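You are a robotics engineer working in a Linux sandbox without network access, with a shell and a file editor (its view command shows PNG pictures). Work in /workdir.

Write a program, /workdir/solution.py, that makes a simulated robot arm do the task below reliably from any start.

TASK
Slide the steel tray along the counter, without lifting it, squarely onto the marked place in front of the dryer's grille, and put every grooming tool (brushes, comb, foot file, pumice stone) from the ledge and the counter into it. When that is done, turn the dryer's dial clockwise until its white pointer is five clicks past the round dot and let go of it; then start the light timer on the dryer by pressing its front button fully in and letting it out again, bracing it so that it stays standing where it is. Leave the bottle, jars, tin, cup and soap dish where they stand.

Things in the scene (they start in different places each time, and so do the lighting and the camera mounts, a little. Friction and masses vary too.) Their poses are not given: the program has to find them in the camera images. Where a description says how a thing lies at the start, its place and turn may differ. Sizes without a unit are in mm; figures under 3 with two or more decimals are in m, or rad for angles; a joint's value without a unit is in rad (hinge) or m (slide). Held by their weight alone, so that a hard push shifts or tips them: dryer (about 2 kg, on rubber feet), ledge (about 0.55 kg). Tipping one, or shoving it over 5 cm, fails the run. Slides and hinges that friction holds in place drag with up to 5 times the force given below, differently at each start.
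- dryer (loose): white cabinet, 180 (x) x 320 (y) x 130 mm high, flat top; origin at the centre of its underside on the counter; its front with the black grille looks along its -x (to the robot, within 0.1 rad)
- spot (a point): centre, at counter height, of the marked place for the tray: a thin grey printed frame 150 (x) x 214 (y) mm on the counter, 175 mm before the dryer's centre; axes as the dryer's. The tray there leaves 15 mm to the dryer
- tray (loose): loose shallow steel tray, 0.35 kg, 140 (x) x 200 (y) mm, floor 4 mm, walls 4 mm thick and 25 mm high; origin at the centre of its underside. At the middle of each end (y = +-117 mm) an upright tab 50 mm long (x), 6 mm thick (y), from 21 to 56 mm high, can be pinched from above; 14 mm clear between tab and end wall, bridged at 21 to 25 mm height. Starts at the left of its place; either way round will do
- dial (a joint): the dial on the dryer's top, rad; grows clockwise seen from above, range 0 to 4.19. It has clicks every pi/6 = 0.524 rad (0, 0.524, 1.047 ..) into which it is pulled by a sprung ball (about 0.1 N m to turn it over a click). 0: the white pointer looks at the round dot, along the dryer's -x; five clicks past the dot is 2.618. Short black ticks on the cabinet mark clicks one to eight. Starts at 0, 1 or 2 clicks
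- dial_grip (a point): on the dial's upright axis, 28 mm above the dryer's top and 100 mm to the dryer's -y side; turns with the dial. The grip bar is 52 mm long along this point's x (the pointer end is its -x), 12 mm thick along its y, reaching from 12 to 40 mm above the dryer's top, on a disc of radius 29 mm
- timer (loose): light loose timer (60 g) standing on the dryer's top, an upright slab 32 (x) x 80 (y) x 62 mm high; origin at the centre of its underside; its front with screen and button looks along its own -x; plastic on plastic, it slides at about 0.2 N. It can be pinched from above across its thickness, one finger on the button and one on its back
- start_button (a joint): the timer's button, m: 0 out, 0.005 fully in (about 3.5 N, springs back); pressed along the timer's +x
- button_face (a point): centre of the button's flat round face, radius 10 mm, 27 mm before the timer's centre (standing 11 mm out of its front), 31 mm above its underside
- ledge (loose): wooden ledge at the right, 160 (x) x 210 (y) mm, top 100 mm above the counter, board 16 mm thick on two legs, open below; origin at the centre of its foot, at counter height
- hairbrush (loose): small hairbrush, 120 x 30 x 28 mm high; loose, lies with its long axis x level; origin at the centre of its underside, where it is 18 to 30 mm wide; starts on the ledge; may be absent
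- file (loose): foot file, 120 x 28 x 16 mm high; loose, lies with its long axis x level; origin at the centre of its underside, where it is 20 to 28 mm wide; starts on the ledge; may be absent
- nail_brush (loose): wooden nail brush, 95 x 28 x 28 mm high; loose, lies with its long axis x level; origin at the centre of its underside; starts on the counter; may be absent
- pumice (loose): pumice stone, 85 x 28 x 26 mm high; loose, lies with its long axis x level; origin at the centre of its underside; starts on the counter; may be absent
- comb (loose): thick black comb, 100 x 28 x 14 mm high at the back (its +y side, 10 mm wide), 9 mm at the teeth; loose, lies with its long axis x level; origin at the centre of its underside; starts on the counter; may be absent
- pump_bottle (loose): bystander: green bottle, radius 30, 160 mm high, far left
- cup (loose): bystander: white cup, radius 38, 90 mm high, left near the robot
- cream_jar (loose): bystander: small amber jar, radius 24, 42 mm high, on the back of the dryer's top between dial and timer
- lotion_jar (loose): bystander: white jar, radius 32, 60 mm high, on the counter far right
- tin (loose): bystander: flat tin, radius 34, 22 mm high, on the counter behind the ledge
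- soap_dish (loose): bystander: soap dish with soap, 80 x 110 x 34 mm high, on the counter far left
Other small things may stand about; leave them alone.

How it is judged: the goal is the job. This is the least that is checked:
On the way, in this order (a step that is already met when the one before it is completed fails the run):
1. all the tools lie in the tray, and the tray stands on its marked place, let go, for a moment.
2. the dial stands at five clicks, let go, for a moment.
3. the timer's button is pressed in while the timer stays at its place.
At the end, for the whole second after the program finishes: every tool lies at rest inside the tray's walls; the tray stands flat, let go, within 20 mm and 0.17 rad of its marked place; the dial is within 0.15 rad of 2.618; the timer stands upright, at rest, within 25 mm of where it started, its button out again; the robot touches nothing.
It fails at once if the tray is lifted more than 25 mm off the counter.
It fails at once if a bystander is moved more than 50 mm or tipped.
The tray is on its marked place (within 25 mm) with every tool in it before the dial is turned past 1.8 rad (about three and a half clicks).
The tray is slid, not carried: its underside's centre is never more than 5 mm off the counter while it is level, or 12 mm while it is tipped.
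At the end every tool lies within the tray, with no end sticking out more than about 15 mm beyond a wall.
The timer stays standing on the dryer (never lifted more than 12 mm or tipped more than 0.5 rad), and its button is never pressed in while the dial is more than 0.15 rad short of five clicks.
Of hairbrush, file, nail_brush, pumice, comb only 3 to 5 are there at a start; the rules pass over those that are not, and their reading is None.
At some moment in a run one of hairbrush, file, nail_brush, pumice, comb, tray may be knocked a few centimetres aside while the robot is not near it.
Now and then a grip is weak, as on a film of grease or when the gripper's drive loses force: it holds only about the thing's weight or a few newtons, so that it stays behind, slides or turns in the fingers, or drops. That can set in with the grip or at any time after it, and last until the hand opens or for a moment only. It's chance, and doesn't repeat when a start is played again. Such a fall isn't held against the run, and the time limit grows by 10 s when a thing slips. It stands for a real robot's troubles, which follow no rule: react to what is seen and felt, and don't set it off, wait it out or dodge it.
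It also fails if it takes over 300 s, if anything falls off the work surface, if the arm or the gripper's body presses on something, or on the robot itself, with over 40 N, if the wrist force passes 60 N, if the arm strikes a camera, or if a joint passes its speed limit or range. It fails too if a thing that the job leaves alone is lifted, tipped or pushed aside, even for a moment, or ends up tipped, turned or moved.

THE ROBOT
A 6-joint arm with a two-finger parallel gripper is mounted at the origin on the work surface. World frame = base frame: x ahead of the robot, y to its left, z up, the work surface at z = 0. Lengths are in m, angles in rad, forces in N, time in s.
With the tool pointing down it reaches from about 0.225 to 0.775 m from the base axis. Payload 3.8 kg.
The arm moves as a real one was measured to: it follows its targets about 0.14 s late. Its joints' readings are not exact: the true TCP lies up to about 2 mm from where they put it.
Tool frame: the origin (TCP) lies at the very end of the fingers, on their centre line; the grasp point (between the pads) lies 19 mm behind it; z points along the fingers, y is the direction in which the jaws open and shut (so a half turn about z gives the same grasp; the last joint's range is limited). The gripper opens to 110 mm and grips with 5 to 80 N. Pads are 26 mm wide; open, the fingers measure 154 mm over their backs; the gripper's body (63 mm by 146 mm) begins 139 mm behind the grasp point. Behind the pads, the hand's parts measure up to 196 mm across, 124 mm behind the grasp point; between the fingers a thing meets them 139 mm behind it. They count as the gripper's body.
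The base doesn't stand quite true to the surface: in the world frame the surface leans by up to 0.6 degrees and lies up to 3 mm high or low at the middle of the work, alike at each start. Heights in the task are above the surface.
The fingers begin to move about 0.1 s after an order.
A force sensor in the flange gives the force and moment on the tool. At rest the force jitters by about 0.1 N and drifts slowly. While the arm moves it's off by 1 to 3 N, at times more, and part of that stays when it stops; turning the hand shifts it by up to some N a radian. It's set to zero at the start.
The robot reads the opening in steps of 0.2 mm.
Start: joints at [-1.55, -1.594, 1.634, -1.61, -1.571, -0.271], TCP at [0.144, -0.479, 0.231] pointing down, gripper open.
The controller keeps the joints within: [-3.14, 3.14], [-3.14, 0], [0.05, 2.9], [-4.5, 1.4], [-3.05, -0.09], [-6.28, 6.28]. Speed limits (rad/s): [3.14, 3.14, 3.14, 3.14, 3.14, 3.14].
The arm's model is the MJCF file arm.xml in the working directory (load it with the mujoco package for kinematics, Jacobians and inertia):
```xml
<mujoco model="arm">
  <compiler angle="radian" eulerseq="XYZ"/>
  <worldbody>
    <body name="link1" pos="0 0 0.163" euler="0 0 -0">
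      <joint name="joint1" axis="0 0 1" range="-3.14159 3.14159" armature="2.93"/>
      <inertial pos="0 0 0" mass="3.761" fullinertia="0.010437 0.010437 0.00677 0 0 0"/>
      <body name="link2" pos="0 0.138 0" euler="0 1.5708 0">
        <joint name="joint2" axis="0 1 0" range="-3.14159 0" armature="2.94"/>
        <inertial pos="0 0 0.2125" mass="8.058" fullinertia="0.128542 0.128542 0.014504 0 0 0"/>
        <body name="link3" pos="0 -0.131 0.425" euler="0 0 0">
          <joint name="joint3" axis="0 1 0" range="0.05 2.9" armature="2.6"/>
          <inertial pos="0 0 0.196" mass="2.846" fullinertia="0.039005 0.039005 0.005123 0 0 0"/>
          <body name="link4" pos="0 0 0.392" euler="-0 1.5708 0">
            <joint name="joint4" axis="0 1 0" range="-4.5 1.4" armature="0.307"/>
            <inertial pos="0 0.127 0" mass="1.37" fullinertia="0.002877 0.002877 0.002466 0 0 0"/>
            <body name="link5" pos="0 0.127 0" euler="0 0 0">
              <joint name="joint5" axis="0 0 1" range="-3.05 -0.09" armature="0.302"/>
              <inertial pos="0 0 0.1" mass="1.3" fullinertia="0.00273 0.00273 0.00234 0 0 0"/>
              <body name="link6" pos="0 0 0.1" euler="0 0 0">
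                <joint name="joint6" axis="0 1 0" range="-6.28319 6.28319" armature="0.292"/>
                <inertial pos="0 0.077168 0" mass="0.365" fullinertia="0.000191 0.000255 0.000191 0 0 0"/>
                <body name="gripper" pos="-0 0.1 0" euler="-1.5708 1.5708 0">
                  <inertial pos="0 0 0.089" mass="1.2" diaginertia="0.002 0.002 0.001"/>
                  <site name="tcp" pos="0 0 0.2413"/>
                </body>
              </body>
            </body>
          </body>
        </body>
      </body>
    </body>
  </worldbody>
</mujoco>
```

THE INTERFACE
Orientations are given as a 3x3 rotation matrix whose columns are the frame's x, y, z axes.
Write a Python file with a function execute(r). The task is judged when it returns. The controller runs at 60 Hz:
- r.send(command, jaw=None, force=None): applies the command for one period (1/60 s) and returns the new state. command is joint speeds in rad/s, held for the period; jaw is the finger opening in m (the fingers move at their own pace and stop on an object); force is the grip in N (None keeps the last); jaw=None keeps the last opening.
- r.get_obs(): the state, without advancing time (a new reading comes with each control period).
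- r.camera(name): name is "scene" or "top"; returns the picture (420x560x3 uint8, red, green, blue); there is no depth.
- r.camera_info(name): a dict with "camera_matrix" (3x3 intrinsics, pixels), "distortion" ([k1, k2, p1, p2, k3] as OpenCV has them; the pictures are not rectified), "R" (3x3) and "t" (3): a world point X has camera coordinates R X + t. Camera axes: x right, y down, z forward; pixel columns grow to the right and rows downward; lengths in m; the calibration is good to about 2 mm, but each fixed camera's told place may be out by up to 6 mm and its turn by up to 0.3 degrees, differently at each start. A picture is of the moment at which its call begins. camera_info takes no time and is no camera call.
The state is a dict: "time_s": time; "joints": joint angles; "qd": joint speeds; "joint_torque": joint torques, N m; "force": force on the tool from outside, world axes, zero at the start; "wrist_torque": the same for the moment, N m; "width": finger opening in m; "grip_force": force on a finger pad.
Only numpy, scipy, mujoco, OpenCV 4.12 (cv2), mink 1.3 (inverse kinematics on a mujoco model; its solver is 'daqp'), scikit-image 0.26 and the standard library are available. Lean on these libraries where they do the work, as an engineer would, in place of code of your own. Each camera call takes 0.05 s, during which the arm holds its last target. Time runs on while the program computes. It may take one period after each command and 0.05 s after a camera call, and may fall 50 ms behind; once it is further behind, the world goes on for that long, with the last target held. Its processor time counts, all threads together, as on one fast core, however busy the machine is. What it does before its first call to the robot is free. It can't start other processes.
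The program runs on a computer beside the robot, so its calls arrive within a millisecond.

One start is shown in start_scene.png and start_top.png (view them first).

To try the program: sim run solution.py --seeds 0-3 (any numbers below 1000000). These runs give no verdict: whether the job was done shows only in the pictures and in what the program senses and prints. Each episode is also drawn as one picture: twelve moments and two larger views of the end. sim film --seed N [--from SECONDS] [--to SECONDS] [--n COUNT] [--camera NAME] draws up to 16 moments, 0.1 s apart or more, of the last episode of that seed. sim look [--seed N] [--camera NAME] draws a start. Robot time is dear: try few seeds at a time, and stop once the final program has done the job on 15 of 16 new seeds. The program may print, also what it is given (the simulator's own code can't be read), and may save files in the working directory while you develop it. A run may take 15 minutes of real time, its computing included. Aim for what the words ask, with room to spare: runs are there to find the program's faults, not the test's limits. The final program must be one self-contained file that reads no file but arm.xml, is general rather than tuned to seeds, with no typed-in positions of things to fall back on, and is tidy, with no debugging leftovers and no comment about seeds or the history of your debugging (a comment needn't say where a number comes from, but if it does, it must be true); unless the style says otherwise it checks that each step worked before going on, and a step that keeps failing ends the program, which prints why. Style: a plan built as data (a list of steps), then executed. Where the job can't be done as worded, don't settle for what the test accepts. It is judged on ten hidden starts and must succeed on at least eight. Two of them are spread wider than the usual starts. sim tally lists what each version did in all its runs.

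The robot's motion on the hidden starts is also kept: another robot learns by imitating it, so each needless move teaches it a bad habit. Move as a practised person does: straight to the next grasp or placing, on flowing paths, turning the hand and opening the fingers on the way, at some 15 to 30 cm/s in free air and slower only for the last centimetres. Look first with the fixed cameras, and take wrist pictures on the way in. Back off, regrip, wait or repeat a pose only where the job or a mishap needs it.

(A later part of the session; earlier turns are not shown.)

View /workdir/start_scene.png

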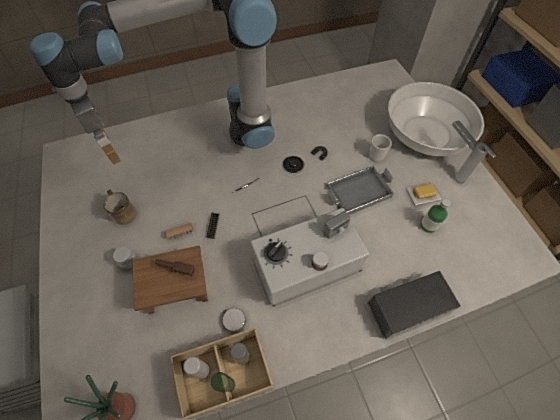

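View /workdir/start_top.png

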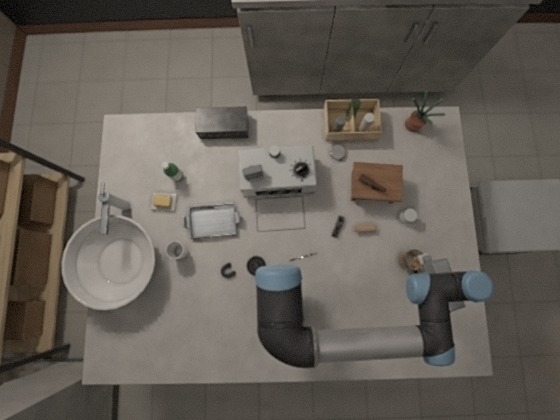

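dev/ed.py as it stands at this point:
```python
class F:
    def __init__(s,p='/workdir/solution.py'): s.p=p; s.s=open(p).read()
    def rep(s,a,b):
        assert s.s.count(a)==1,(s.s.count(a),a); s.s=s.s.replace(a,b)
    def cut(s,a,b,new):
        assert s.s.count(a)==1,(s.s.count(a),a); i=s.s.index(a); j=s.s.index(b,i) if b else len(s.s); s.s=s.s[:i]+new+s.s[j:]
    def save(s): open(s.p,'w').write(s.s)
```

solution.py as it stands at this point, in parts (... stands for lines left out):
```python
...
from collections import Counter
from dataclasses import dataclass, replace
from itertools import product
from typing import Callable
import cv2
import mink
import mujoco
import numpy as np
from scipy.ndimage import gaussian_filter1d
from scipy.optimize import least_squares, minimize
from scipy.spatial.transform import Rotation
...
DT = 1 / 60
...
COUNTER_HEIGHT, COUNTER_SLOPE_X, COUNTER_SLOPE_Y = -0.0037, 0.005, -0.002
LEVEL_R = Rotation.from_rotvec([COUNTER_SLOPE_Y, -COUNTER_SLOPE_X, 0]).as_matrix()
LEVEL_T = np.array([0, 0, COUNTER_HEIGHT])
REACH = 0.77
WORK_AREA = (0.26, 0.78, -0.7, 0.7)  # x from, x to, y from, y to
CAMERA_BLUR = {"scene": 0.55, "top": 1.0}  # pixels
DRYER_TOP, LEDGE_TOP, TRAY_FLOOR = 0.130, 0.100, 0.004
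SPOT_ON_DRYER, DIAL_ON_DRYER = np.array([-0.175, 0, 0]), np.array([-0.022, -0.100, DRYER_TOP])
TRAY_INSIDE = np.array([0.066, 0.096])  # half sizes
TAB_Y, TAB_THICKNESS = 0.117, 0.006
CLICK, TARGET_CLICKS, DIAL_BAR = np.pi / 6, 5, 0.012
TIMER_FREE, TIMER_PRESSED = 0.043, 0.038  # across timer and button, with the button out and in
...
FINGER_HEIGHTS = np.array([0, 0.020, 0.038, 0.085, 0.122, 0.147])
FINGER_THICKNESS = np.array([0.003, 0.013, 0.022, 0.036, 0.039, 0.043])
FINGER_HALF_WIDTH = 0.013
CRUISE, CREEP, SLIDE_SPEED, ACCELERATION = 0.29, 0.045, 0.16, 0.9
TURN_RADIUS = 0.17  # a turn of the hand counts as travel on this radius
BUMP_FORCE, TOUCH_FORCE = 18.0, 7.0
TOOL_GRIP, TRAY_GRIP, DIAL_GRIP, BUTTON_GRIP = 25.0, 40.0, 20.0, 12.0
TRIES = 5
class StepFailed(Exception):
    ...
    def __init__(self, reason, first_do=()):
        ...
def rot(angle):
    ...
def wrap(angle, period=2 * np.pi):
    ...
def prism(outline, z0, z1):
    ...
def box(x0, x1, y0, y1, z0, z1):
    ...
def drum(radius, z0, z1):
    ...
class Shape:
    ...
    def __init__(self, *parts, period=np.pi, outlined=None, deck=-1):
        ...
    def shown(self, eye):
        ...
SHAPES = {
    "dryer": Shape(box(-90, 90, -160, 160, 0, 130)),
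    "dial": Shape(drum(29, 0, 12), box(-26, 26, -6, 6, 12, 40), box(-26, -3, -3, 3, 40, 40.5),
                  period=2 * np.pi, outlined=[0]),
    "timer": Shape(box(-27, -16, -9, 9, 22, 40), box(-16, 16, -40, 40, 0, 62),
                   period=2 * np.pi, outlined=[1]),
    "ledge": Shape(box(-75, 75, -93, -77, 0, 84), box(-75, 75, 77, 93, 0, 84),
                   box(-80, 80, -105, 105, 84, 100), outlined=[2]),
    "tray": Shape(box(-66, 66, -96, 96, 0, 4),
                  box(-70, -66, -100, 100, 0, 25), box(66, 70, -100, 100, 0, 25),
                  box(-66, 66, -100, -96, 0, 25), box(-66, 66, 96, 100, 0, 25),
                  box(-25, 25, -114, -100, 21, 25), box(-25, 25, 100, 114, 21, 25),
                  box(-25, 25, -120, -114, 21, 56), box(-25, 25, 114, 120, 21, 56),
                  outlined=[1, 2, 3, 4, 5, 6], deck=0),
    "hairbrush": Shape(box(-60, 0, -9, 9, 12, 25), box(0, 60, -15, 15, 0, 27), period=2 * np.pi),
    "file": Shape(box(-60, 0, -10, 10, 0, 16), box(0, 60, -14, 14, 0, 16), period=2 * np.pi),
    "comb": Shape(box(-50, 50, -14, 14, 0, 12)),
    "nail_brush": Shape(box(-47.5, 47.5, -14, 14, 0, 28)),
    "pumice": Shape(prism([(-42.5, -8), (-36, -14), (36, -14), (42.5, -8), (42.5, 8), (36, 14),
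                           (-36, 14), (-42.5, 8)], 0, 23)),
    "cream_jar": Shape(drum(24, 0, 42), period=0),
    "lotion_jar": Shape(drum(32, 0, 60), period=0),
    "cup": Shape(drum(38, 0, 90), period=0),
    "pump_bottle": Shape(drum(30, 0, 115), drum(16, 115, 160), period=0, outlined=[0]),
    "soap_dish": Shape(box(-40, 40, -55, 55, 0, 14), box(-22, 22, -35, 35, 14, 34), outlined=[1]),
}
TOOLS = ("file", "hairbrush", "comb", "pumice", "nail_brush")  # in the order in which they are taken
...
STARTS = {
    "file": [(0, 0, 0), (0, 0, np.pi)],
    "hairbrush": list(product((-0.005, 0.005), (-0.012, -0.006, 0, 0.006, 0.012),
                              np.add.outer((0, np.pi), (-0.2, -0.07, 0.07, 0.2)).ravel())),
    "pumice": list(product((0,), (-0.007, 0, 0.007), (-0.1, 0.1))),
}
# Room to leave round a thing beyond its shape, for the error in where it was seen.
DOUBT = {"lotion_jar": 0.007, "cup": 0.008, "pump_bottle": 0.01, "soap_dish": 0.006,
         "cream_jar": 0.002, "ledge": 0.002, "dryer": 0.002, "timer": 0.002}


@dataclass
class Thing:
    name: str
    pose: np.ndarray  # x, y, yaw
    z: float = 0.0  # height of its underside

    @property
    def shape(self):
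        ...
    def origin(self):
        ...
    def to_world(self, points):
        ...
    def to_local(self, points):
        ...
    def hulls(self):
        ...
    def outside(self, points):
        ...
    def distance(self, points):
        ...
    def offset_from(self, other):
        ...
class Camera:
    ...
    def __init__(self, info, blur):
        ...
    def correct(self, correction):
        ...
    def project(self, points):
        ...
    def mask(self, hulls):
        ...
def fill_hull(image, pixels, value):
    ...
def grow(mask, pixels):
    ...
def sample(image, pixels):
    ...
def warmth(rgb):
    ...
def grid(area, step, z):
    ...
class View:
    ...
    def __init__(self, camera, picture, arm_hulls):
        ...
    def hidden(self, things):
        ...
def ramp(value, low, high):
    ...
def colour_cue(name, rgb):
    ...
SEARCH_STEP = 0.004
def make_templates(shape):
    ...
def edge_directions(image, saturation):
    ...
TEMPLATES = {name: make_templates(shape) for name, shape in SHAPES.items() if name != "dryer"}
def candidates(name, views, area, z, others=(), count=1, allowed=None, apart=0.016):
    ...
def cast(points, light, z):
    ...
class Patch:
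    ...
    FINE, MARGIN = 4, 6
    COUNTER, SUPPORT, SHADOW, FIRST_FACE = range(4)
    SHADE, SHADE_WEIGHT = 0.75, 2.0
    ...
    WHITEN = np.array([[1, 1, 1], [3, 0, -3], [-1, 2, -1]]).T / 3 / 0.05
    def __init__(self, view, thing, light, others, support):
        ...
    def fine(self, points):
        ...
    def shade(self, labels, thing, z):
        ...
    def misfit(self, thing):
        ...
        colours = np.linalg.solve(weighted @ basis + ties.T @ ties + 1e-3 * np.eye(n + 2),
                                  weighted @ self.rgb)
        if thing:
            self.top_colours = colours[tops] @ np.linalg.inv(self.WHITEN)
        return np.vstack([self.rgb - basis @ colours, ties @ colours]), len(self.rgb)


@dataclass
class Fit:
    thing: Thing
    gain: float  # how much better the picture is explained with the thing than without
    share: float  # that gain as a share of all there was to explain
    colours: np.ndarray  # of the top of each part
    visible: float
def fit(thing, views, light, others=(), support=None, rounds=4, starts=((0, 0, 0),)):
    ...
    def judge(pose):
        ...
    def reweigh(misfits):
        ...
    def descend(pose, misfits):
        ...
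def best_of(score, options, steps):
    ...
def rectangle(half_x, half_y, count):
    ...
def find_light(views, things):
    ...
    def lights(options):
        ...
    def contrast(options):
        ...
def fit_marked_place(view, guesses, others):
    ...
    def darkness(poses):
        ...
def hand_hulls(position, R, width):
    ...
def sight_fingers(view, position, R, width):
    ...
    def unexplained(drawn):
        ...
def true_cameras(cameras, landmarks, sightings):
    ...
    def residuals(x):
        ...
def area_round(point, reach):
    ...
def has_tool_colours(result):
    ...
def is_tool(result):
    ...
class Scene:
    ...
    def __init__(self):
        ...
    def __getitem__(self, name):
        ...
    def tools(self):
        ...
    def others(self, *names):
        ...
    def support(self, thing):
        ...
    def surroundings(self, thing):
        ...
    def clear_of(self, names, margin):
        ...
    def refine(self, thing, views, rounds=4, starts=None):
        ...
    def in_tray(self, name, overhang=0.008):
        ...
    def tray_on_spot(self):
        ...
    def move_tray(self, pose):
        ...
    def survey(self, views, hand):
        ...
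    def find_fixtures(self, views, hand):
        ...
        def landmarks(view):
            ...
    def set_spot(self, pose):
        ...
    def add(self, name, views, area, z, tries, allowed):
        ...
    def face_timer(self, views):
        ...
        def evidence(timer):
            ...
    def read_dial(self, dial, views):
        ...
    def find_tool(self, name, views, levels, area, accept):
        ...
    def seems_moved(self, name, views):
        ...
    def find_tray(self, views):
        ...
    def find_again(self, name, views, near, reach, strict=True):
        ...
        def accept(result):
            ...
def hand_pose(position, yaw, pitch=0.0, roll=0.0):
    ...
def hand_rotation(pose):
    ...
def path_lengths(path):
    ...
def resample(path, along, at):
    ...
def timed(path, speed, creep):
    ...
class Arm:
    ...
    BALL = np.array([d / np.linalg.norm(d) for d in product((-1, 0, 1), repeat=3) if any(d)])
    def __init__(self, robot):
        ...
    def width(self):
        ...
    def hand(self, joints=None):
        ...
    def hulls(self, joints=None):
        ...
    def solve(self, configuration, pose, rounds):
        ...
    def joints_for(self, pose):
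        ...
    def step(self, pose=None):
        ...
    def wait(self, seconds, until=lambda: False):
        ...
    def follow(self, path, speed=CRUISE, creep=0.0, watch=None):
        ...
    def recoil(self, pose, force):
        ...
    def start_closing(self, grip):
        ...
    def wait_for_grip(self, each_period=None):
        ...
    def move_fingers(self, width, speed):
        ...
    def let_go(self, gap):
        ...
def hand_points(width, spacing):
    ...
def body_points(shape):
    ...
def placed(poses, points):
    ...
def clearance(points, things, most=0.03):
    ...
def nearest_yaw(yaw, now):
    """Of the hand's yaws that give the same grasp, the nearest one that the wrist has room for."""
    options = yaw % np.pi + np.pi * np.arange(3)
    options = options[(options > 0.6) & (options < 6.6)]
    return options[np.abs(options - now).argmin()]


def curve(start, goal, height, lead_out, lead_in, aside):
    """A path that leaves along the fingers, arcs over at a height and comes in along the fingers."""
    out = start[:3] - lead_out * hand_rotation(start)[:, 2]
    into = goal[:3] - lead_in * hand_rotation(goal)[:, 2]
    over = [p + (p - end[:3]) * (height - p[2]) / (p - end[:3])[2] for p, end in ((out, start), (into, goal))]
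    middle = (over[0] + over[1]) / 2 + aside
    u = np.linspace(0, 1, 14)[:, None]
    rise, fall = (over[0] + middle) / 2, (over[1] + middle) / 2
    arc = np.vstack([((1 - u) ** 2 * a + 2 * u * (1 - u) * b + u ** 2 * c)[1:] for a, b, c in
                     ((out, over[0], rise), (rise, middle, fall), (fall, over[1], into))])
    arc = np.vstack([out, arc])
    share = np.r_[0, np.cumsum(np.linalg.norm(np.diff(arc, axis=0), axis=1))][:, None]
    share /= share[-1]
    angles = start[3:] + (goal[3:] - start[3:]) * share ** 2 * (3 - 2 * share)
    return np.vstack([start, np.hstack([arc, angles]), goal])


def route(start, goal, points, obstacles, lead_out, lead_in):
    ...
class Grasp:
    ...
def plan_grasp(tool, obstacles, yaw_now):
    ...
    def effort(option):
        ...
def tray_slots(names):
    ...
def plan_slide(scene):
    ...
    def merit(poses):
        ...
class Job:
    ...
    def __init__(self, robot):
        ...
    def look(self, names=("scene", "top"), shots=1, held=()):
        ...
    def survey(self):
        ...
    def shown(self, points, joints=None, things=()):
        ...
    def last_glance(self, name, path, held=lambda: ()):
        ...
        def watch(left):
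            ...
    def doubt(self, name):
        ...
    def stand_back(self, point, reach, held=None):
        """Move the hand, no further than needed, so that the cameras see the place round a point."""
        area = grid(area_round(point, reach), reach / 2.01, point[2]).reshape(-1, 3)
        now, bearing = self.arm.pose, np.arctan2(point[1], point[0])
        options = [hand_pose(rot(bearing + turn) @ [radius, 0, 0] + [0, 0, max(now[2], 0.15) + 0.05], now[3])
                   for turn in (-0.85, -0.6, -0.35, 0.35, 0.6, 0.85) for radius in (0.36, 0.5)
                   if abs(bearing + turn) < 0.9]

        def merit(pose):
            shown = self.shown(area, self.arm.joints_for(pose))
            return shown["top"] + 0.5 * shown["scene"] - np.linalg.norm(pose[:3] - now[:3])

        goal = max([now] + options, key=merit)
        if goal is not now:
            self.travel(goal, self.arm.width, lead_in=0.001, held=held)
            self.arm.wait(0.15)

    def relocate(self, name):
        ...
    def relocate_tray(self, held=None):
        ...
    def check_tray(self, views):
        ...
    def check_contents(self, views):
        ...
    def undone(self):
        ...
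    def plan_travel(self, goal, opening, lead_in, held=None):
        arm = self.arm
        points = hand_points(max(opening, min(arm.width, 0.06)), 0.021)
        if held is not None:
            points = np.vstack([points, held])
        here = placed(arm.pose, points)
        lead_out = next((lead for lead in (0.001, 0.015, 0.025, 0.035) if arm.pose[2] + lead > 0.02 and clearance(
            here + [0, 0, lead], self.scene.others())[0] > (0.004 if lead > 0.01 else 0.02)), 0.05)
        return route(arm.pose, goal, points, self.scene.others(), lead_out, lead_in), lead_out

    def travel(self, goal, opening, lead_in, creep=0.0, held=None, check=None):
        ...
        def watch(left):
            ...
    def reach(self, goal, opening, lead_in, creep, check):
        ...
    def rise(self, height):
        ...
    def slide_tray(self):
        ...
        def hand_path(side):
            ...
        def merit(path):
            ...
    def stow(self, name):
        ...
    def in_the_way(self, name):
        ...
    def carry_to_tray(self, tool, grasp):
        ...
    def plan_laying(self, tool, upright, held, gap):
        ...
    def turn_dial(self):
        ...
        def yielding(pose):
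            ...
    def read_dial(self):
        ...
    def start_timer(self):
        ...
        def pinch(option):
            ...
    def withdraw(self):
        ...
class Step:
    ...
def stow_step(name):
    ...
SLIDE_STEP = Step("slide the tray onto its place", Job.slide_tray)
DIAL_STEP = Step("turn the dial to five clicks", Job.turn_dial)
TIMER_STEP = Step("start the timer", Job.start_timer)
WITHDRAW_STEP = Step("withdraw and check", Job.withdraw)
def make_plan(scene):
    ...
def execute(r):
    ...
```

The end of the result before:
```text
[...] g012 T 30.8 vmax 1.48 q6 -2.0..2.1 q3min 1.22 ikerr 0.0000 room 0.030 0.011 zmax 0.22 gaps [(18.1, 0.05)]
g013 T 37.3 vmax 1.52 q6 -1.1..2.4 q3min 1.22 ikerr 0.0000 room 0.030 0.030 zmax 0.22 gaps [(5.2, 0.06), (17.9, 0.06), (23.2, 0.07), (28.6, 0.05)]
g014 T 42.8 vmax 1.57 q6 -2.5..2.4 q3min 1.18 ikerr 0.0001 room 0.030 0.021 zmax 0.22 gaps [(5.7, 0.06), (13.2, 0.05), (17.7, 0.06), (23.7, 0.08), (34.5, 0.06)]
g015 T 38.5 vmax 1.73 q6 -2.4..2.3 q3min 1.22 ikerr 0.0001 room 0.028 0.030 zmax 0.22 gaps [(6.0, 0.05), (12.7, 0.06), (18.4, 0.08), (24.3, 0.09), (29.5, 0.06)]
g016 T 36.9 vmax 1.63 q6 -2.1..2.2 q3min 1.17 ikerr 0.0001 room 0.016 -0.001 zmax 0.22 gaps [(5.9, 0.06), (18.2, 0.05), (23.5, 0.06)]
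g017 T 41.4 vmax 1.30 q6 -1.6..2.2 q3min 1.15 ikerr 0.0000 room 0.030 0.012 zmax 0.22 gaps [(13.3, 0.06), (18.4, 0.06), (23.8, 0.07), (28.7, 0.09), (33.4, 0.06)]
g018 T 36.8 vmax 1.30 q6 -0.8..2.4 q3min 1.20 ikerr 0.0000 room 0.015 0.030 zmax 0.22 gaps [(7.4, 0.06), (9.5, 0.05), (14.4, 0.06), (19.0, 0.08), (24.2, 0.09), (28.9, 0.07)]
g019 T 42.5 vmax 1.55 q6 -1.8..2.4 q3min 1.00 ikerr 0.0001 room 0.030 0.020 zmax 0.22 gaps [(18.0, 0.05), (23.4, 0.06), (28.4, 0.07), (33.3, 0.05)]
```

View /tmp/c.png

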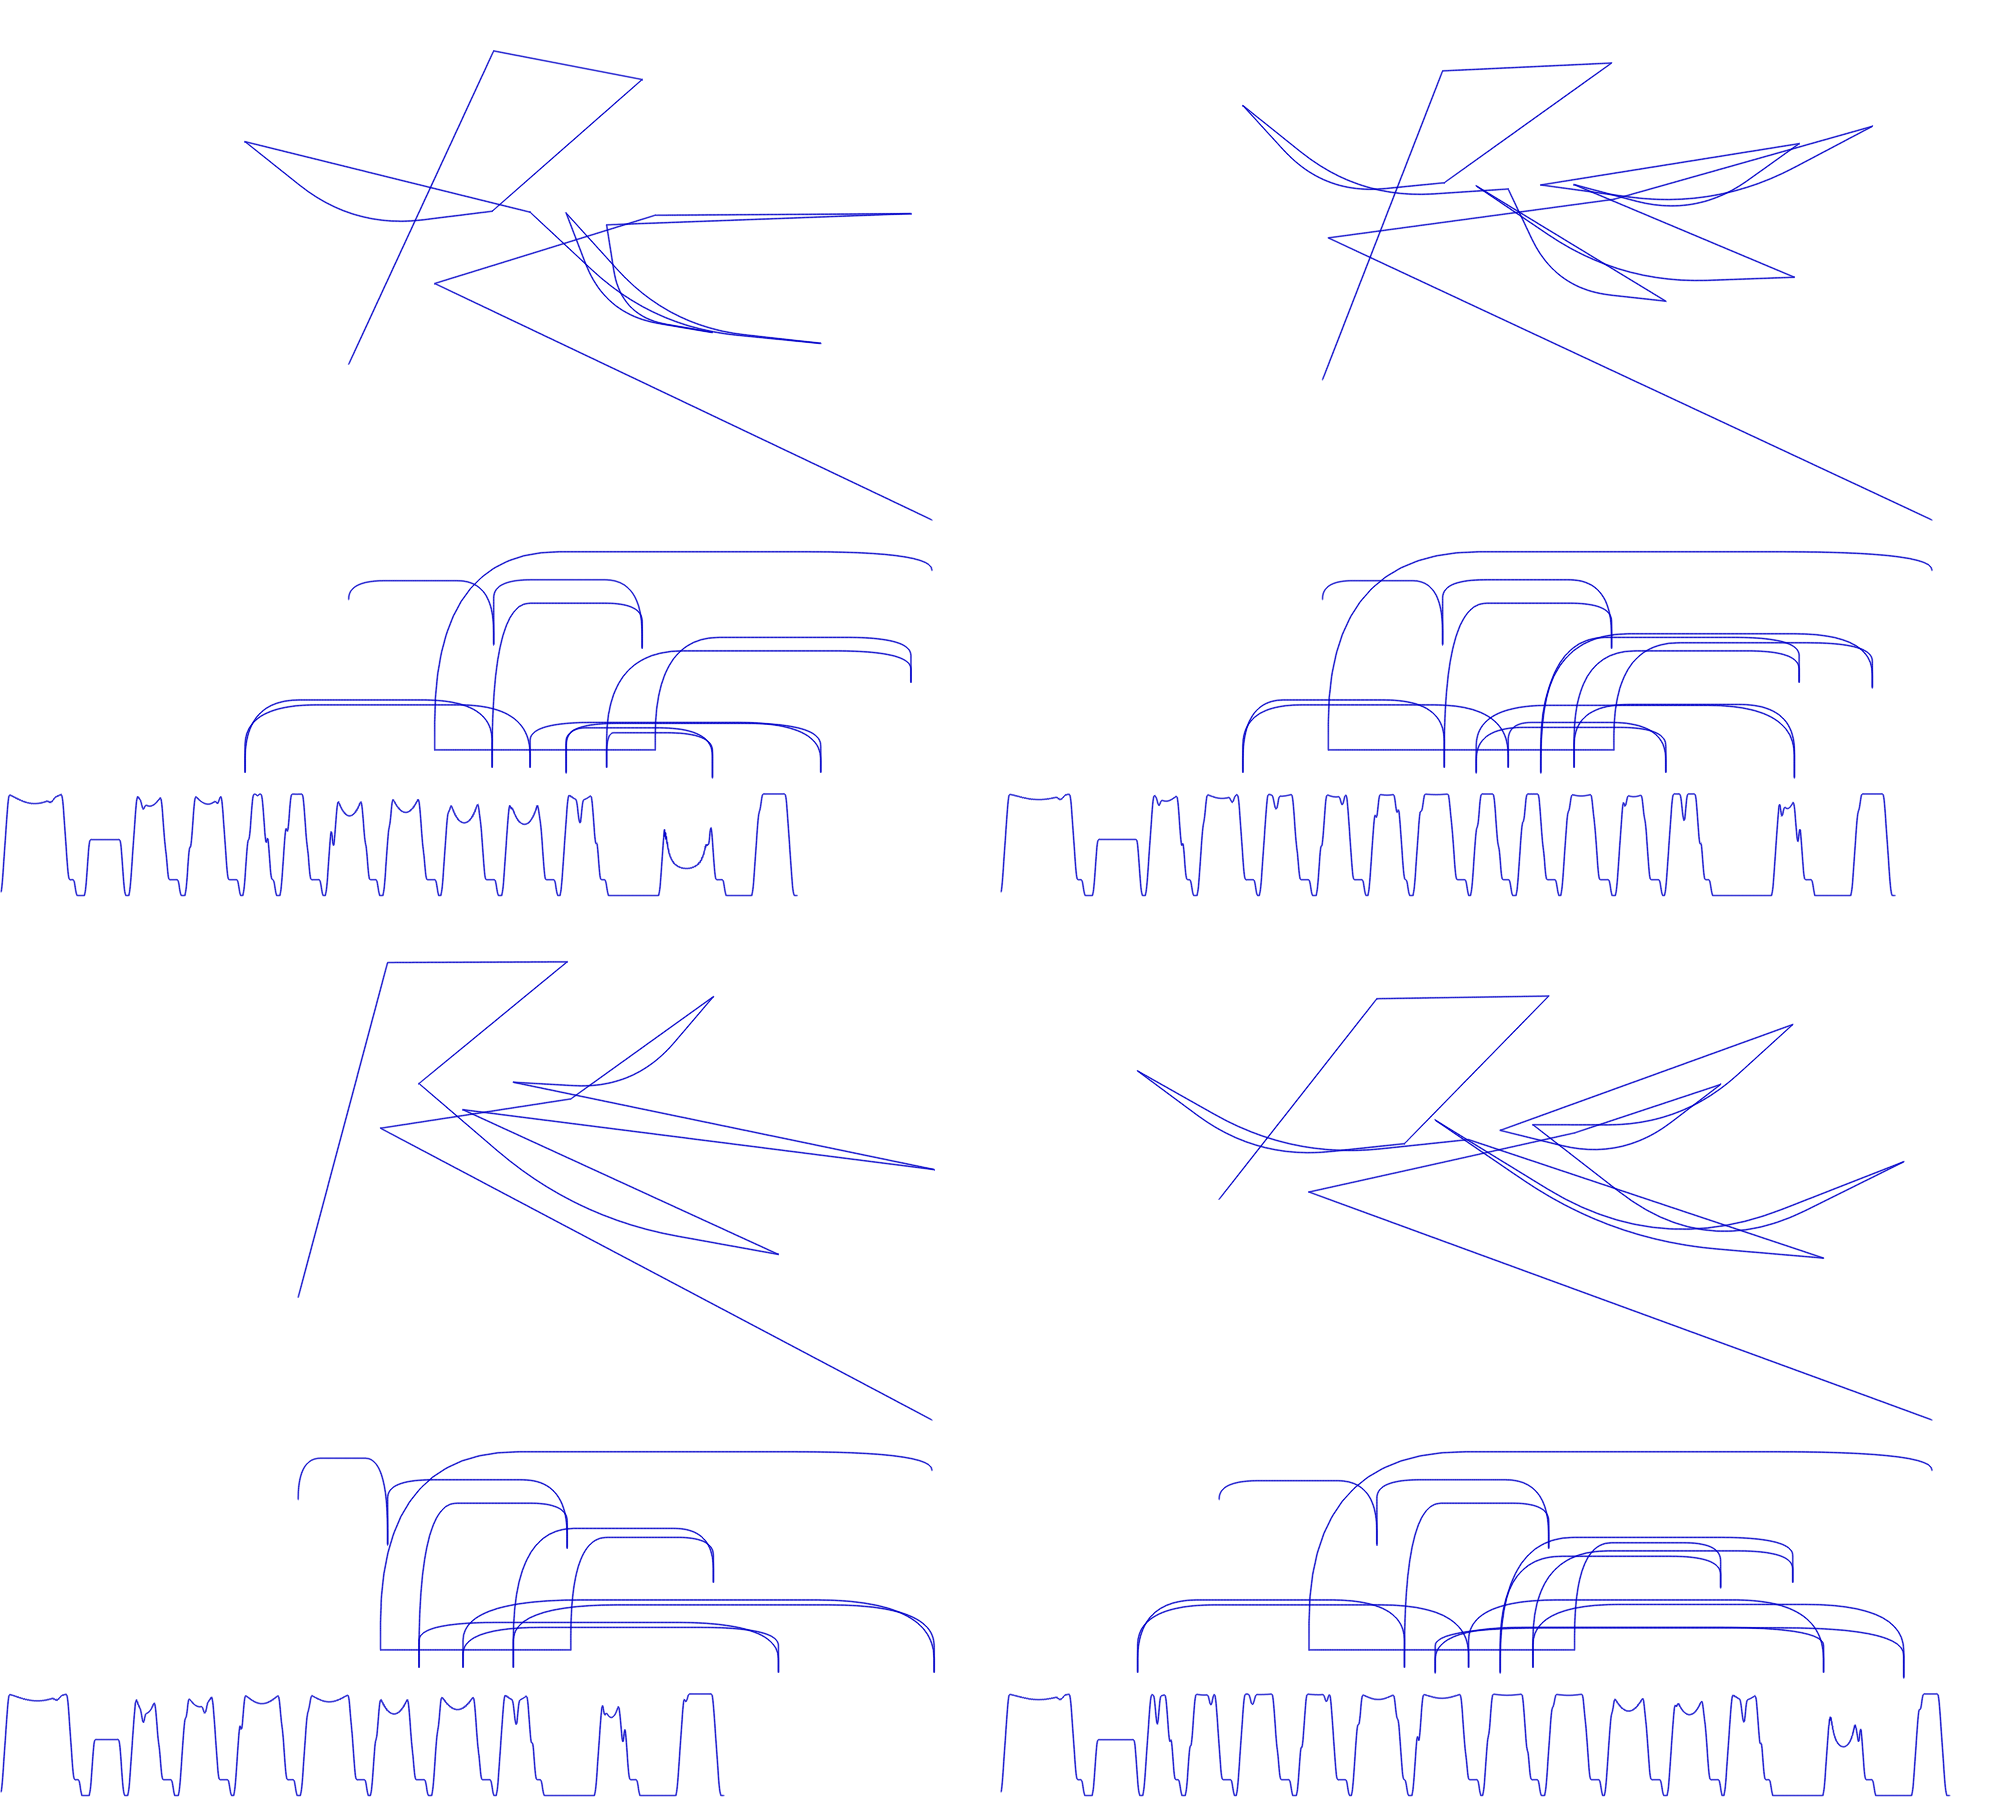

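```bash
cd /workdir; export OPENBLAS_NUM_THREADS=1 OMP_NUM_THREADS=1; cd dev; python - <<'E'
from ed import F
f=F()
f.cut("def curve(","@dataclass\nclass Grasp",'''def curve(start, goal, leads, handles, aside):
    """A path that leaves and comes in straight along the fingers, with a Bezier arc between.

    leads: the lengths of the straight ends; handles: how far the arc swings out beyond each.
    """
    ends, backs = np.array([start[:3], goal[:3]]), -hand_rotation(np.array([start, goal]))[:, :, 2]
    out, into = ends + backs * np.c_[leads]
    rise, fall = ends + backs * np.c_[np.add(leads, handles)]
    u = np.linspace(0, 1, 50)[:, None]
    arc = (1 - u) ** 3 * out + 3 * u * (1 - u) * ((1 - u) * rise + u * fall) + u ** 3 * into
    arc += aside * (4 * u * (1 - u)) ** 2
    share = np.r_[0, np.cumsum(np.linalg.norm(np.diff(arc, axis=0), axis=1))][:, None]
    share /= share[-1]
    angles = start[3:] + (goal[3:] - start[3:]) * share ** 2 * (3 - 2 * share)
    return np.vstack([start, np.hstack([arc, angles]), goal])


def route(start, goal, points, obstacles, leads):
    """The shortest of a family of arcs that keeps points of the hand clear of the obstacles."""
    line = goal[:3] - start[:3]
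    span = np.linalg.norm(line[:2])
    across = np.array([-line[1], line[0], 0]) / (span + 1e-6)
    across *= -np.sign(across @ (start[:3] + goal[:3]))  # towards the robot
    least = np.where(np.array(leads) > 0.01, np.clip(0.3 * span, 0.01, 0.07), 0.005)
    swings = [(a, b) for a, b in product((0, 0.04, 0.09, 0.16, 0.26), repeat=2)]
    options = []
    for swing, aside in product(swings, (0, 0.03, 0.07)):
        path = curve(start, goal, np.add(leads, np.multiply(swing, 0.2)), least + swing, aside * across)
        along = path_lengths(path)
        options.append((along[-1] + 0.7 * aside, along, path))
    best, best_cost = None, np.inf
    for cost, along, path in sorted(options, key=lambda option: option[0]):
        if cost > best_cost:
            break
        s = np.linspace(min(leads[0], 0.03), along[-1] - leads[1], 26)
        wanted = np.minimum(0.02, 0.005 + 0.3 * np.minimum(s - s[0], s[-1] - s))
        room = clearance(placed(resample(path, along, s), points), obstacles, 0.02)
        cost += 5 * np.maximum(wanted - room, 0).sum() + 100 * np.maximum(-room, 0).sum()
        if cost < best_cost:
            best, best_cost = path, cost
    return best


''')
f.rep("self.scene.others(), lead_out, lead_in), lead_out","self.scene.others(), (lead_out, lead_in)), lead_out")
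f.rep("for radius in (0.36, 0.5)","for radius in (0.36, 0.5, 0.62)")
f.save()
E
cd ..; python dev/dry.py 'data/g*.pkl' | cut -c1-190
cat > dev/wrap.py <<'E'
import sys,pickle,os,time,traceback; sys.path.insert(0,'/workdir')
import numpy as np, solution as so
class Log:
    def __init__(s,r): s.r=r; s.L=[]; s.P=[]; s.job=None
    def get_obs(s): s.o=s.r.get_obs(); s.o0=s.o; return s.o
    def send(s,v,jaw=None,force=None):
        s.o=s.r.send(v,jaw=jaw,force=force); s.L.append((s.o,s.job.arm.pose.copy(),jaw,force)); return s.o
    def camera_info(s,c): return s.r.camera_info(c)
    def camera(s,c): im=s.r.camera(c); s.P.append((c,s.o,im)); return im
def execute(r):
    R=Log(r); init=so.Job.__init__; calls=[]
    def i2(self,rb): init(self,rb); R.job=self
    so.Job.__init__=i2
    sm=so.Scene.seems_moved; rf=so.Scene.refine; last=[None]
    def rf2(s,*a,**k): last[0]=rf(s,*a,**k); return last[0]
    def sm2(s,n,v):
        m=sm(s,n,v); f=last[0]
        calls.append(dict(t=R.o['time_s'],name=n,things={k:(t.pose.copy(),t.z) for k,t in s.things.items()},pic=len(R.P),nv=len(v),moved=m,fit=f and (f.share,f.gain,f.visible,f.thing.pose-s[n].pose)))
        return m
    so.Scene.refine=rf2; so.Scene.seems_moved=sm2
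    try: so.execute(R)
    except Exception: traceback.print_exc(file=sys.stdout)
    S=R.job.scene; end={c:r.camera(c) for c in('scene','top')}
    tag='%04d'%(int(abs(r.camera_info('top')['t'][0])*1e7)%10000); print('log',tag)
    pickle.dump(dict(L=R.L,P=R.P,calls=calls,end=end,endobs=R.o,obs=R.o0,scene=[p[2] for p in R.P[:2]],top=[p[2] for p in R.P[2:4]],scene_info=r.camera_info('scene'),top_info=r.camera_info('top'),
       cams={c:(k.R,k.eye) for c,k in R.job.cameras.items()},things={k:(t.pose.copy(),t.z) for k,t in S.things.items()},spot=S.spot.pose,light=S.light),open('/workdir/data/r%s.pkl'%tag,'wb'))
E
sim run dev/wrap.py --seeds 0
```

View /tmp/c.png

```text
g000 T 35.1 vmax 1.63 q6 -1.7..2.2 q3min 1.15 ikerr 0.0000 room 0.010 0.003 zmax 0.26 gaps [(5.5, 0.07), (12.0, 0.05), (16.6, 0.06), (22.0, 0.07), (26.7, 0.07)]
g001 T 39.2 vmax 1.30 q6 -1.3..2.3 q3min 1.19 ikerr 0.0000 room 0.030 0.019 zmax 0.23 gaps [(6.3, 0.05), (17.8, 0.05), (22.4, 0.06), (26.9, 0.06), (31.2, 0.06)]
g002 T 31.6 vmax 1.30 q6 -1.9..2.4 q3min 1.18 ikerr 0.0000 room 0.007 0.030 zmax 0.23 gaps [(7.5, 0.05), (13.0, 0.05), (18.9, 0.06)]
g003 T 41.9 vmax 1.30 q6 -1.8..2.3 q3min 1.31 ikerr 0.0000 room 0.012 0.019 zmax 0.23 gaps [(12.6, 0.05), (17.7, 0.06), (23.7, 0.07), (29.1, 0.07)]
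g004 T 39.9 vmax 1.30 q6 -1.0..2.2 q3min 1.07 ikerr 0.0000 room 0.030 0.030 zmax 0.23 gaps [(17.0, 0.05), (22.6, 0.06), (27.5, 0.07)]
g005 T 33.3 vmax 1.30 q6 -1.0..2.3 q3min 1.28 ikerr 0.0000 room 0.009 0.016 zmax 0.23 gaps [(6.1, 0.06), (17.3, 0.05), (21.9, 0.06)]
g006 T 40.5 vmax 1.30 q6 -1.1..2.4 q3min 1.09 ikerr 0.0000 room 0.007 0.021 zmax 0.23 gaps [(13.7, 0.07), (18.3, 0.08), (23.4, 0.05), (28.7, 0.08), (34.0, 0.06)]
g007 T 35.4 vmax 1.62 q6 -2.3..2.4 q3min 1.11 ikerr 0.0000 room 0.017 0.005 zmax 0.26 gaps [(4.9, 0.05), (12.1, 0.06), (16.7, 0.07), (21.8, 0.06)]
g008 T 28.5 vmax 1.74 q6 -2.6..2.3 q3min 1.18 ikerr 0.0001 room 0.007 0.011 zmax 0.23 gaps [(14.5, 0.05), (16.9, 0.05), (17.0, 0.05)]
g009 T 35.2 vmax 1.30 q6 -1.4..2.3 q3min 1.38 ikerr 0.0000 room 0.017 0.022 zmax 0.23 gaps [(23.2, 0.06)]
g010 T 41.0 vmax 1.30 q6 -1.0..2.3 q3min 1.27 ikerr 0.0000 room 0.030 0.019 zmax 0.23 gaps [(5.5, 0.07), (7.3, 0.05), (22.7, 0.06), (28.1, 0.07), (33.3, 0.06)]
g011 T 41.2 vmax 1.51 q6 -2.6..2.3 q3min 1.30 ikerr 0.0001 room 0.007 0.006 zmax 0.23 gaps [(17.9, 0.06), (23.9, 0.07), (29.1, 0.07)]
g012 T 29.8 vmax 1.46 q6 -2.0..2.1 q3min 1.23 ikerr 0.0000 room 0.030 0.011 zmax 0.23 gaps [(17.4, 0.05)]
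g013 T 35.8 vmax 1.54 q6 -1.1..2.4 q3min 1.22 ikerr 0.0000 room 0.030 0.030 zmax 0.23 gaps [(17.3, 0.06), (22.5, 0.08), (27.7, 0.06)]
g014 T 41.1 vmax 1.59 q6 -2.5..2.4 q3min 1.17 ikerr 0.0001 room 0.030 0.021 zmax 0.23 gaps [(5.4, 0.06), (12.5, 0.06), (17.0, 0.07), (22.9, 0.07), (33.4, 0.06)]
g015 T 37.0 vmax 1.66 q6 -2.4..2.3 q3min 1.23 ikerr 0.0001 room 0.028 0.023 zmax 0.23 gaps [(5.7, 0.06), (12.1, 0.06), (17.6, 0.06), (23.5, 0.08), (28.5, 0.07), (35.3, 0.07)]
g016 T 35.8 vmax 1.53 q6 -2.1..2.2 q3min 1.16 ikerr 0.0001 room 0.016 0.000 zmax 0.23 gaps [(5.6, 0.06), (17.6, 0.08), (20.1, 0.07), (22.9, 0.07), (28.1, 0.05)]
g017 T 40.0 vmax 1.30 q6 -1.6..2.2 q3min 1.14 ikerr 0.0000 room 0.030 0.022 zmax 0.23 gaps [(5.4, 0.05), (17.7, 0.07), (23.1, 0.07), (27.9, 0.1), (32.3, 0.06)]
g018 T 35.5 vmax 1.30 q6 -0.8..2.3 q3min 1.20 ikerr 0.0000 room 0.015 0.028 zmax 0.23 gaps [(7.1, 0.06), (18.4, 0.06), (23.5, 0.07), (28.0, 0.05)]
g019 T 41.0 vmax 1.55 q6 -1.8..2.4 q3min 0.99 ikerr 0.0000 room 0.030 0.020 zmax 0.23 gaps [(4.9, 0.06), (17.2, 0.06), (22.7, 0.09), (27.5, 0.1), (32.2, 0.06)]
seed 0: ran (53.02 s, 4.22 s of it while the program computed)
  peaks (forces smoothed over 0.04 s; joint_speed as a share of its limit): {'wrist_N': 10.9, 'joint_speed': 0.41}
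  printed:
      9.6 s  done: slide the tray onto its place
     15.1 s  done: put the file in the tray
     20.0 s  done: put the hairbrush in the tray
     25.1 s  done: put the comb in the tray
     29.9 s  done: put the pumice in the tray
     31.5 s  could not put the nail_brush in the tray: the nail_brush seems to have moved
     35.7 s  done: put the nail_brush in the tray
     40.9 s  done: turn the dial to five clicks
     44.6 s  could not start the timer: the button was not pressed home (fingers 37.1 mm apart)
     46.3 s  could not start the timer: the button was not pressed home (fingers 36.8 mm apart)
     48.0 s  could not start the timer: the button was not pressed home (fingers 36.8 mm apart)
     49.8 s  could not start the timer: the button was not pressed home (fingers 36.8 mm apart)
     51.5 s  could not start the timer: the button was not pressed home (fingers 36.8 mm apart)
    Giving up after 5 tries to start the timer.
    log 5740
seed 0 drawn, picture: /workdir/pics/film_23_0.png
1 run
```

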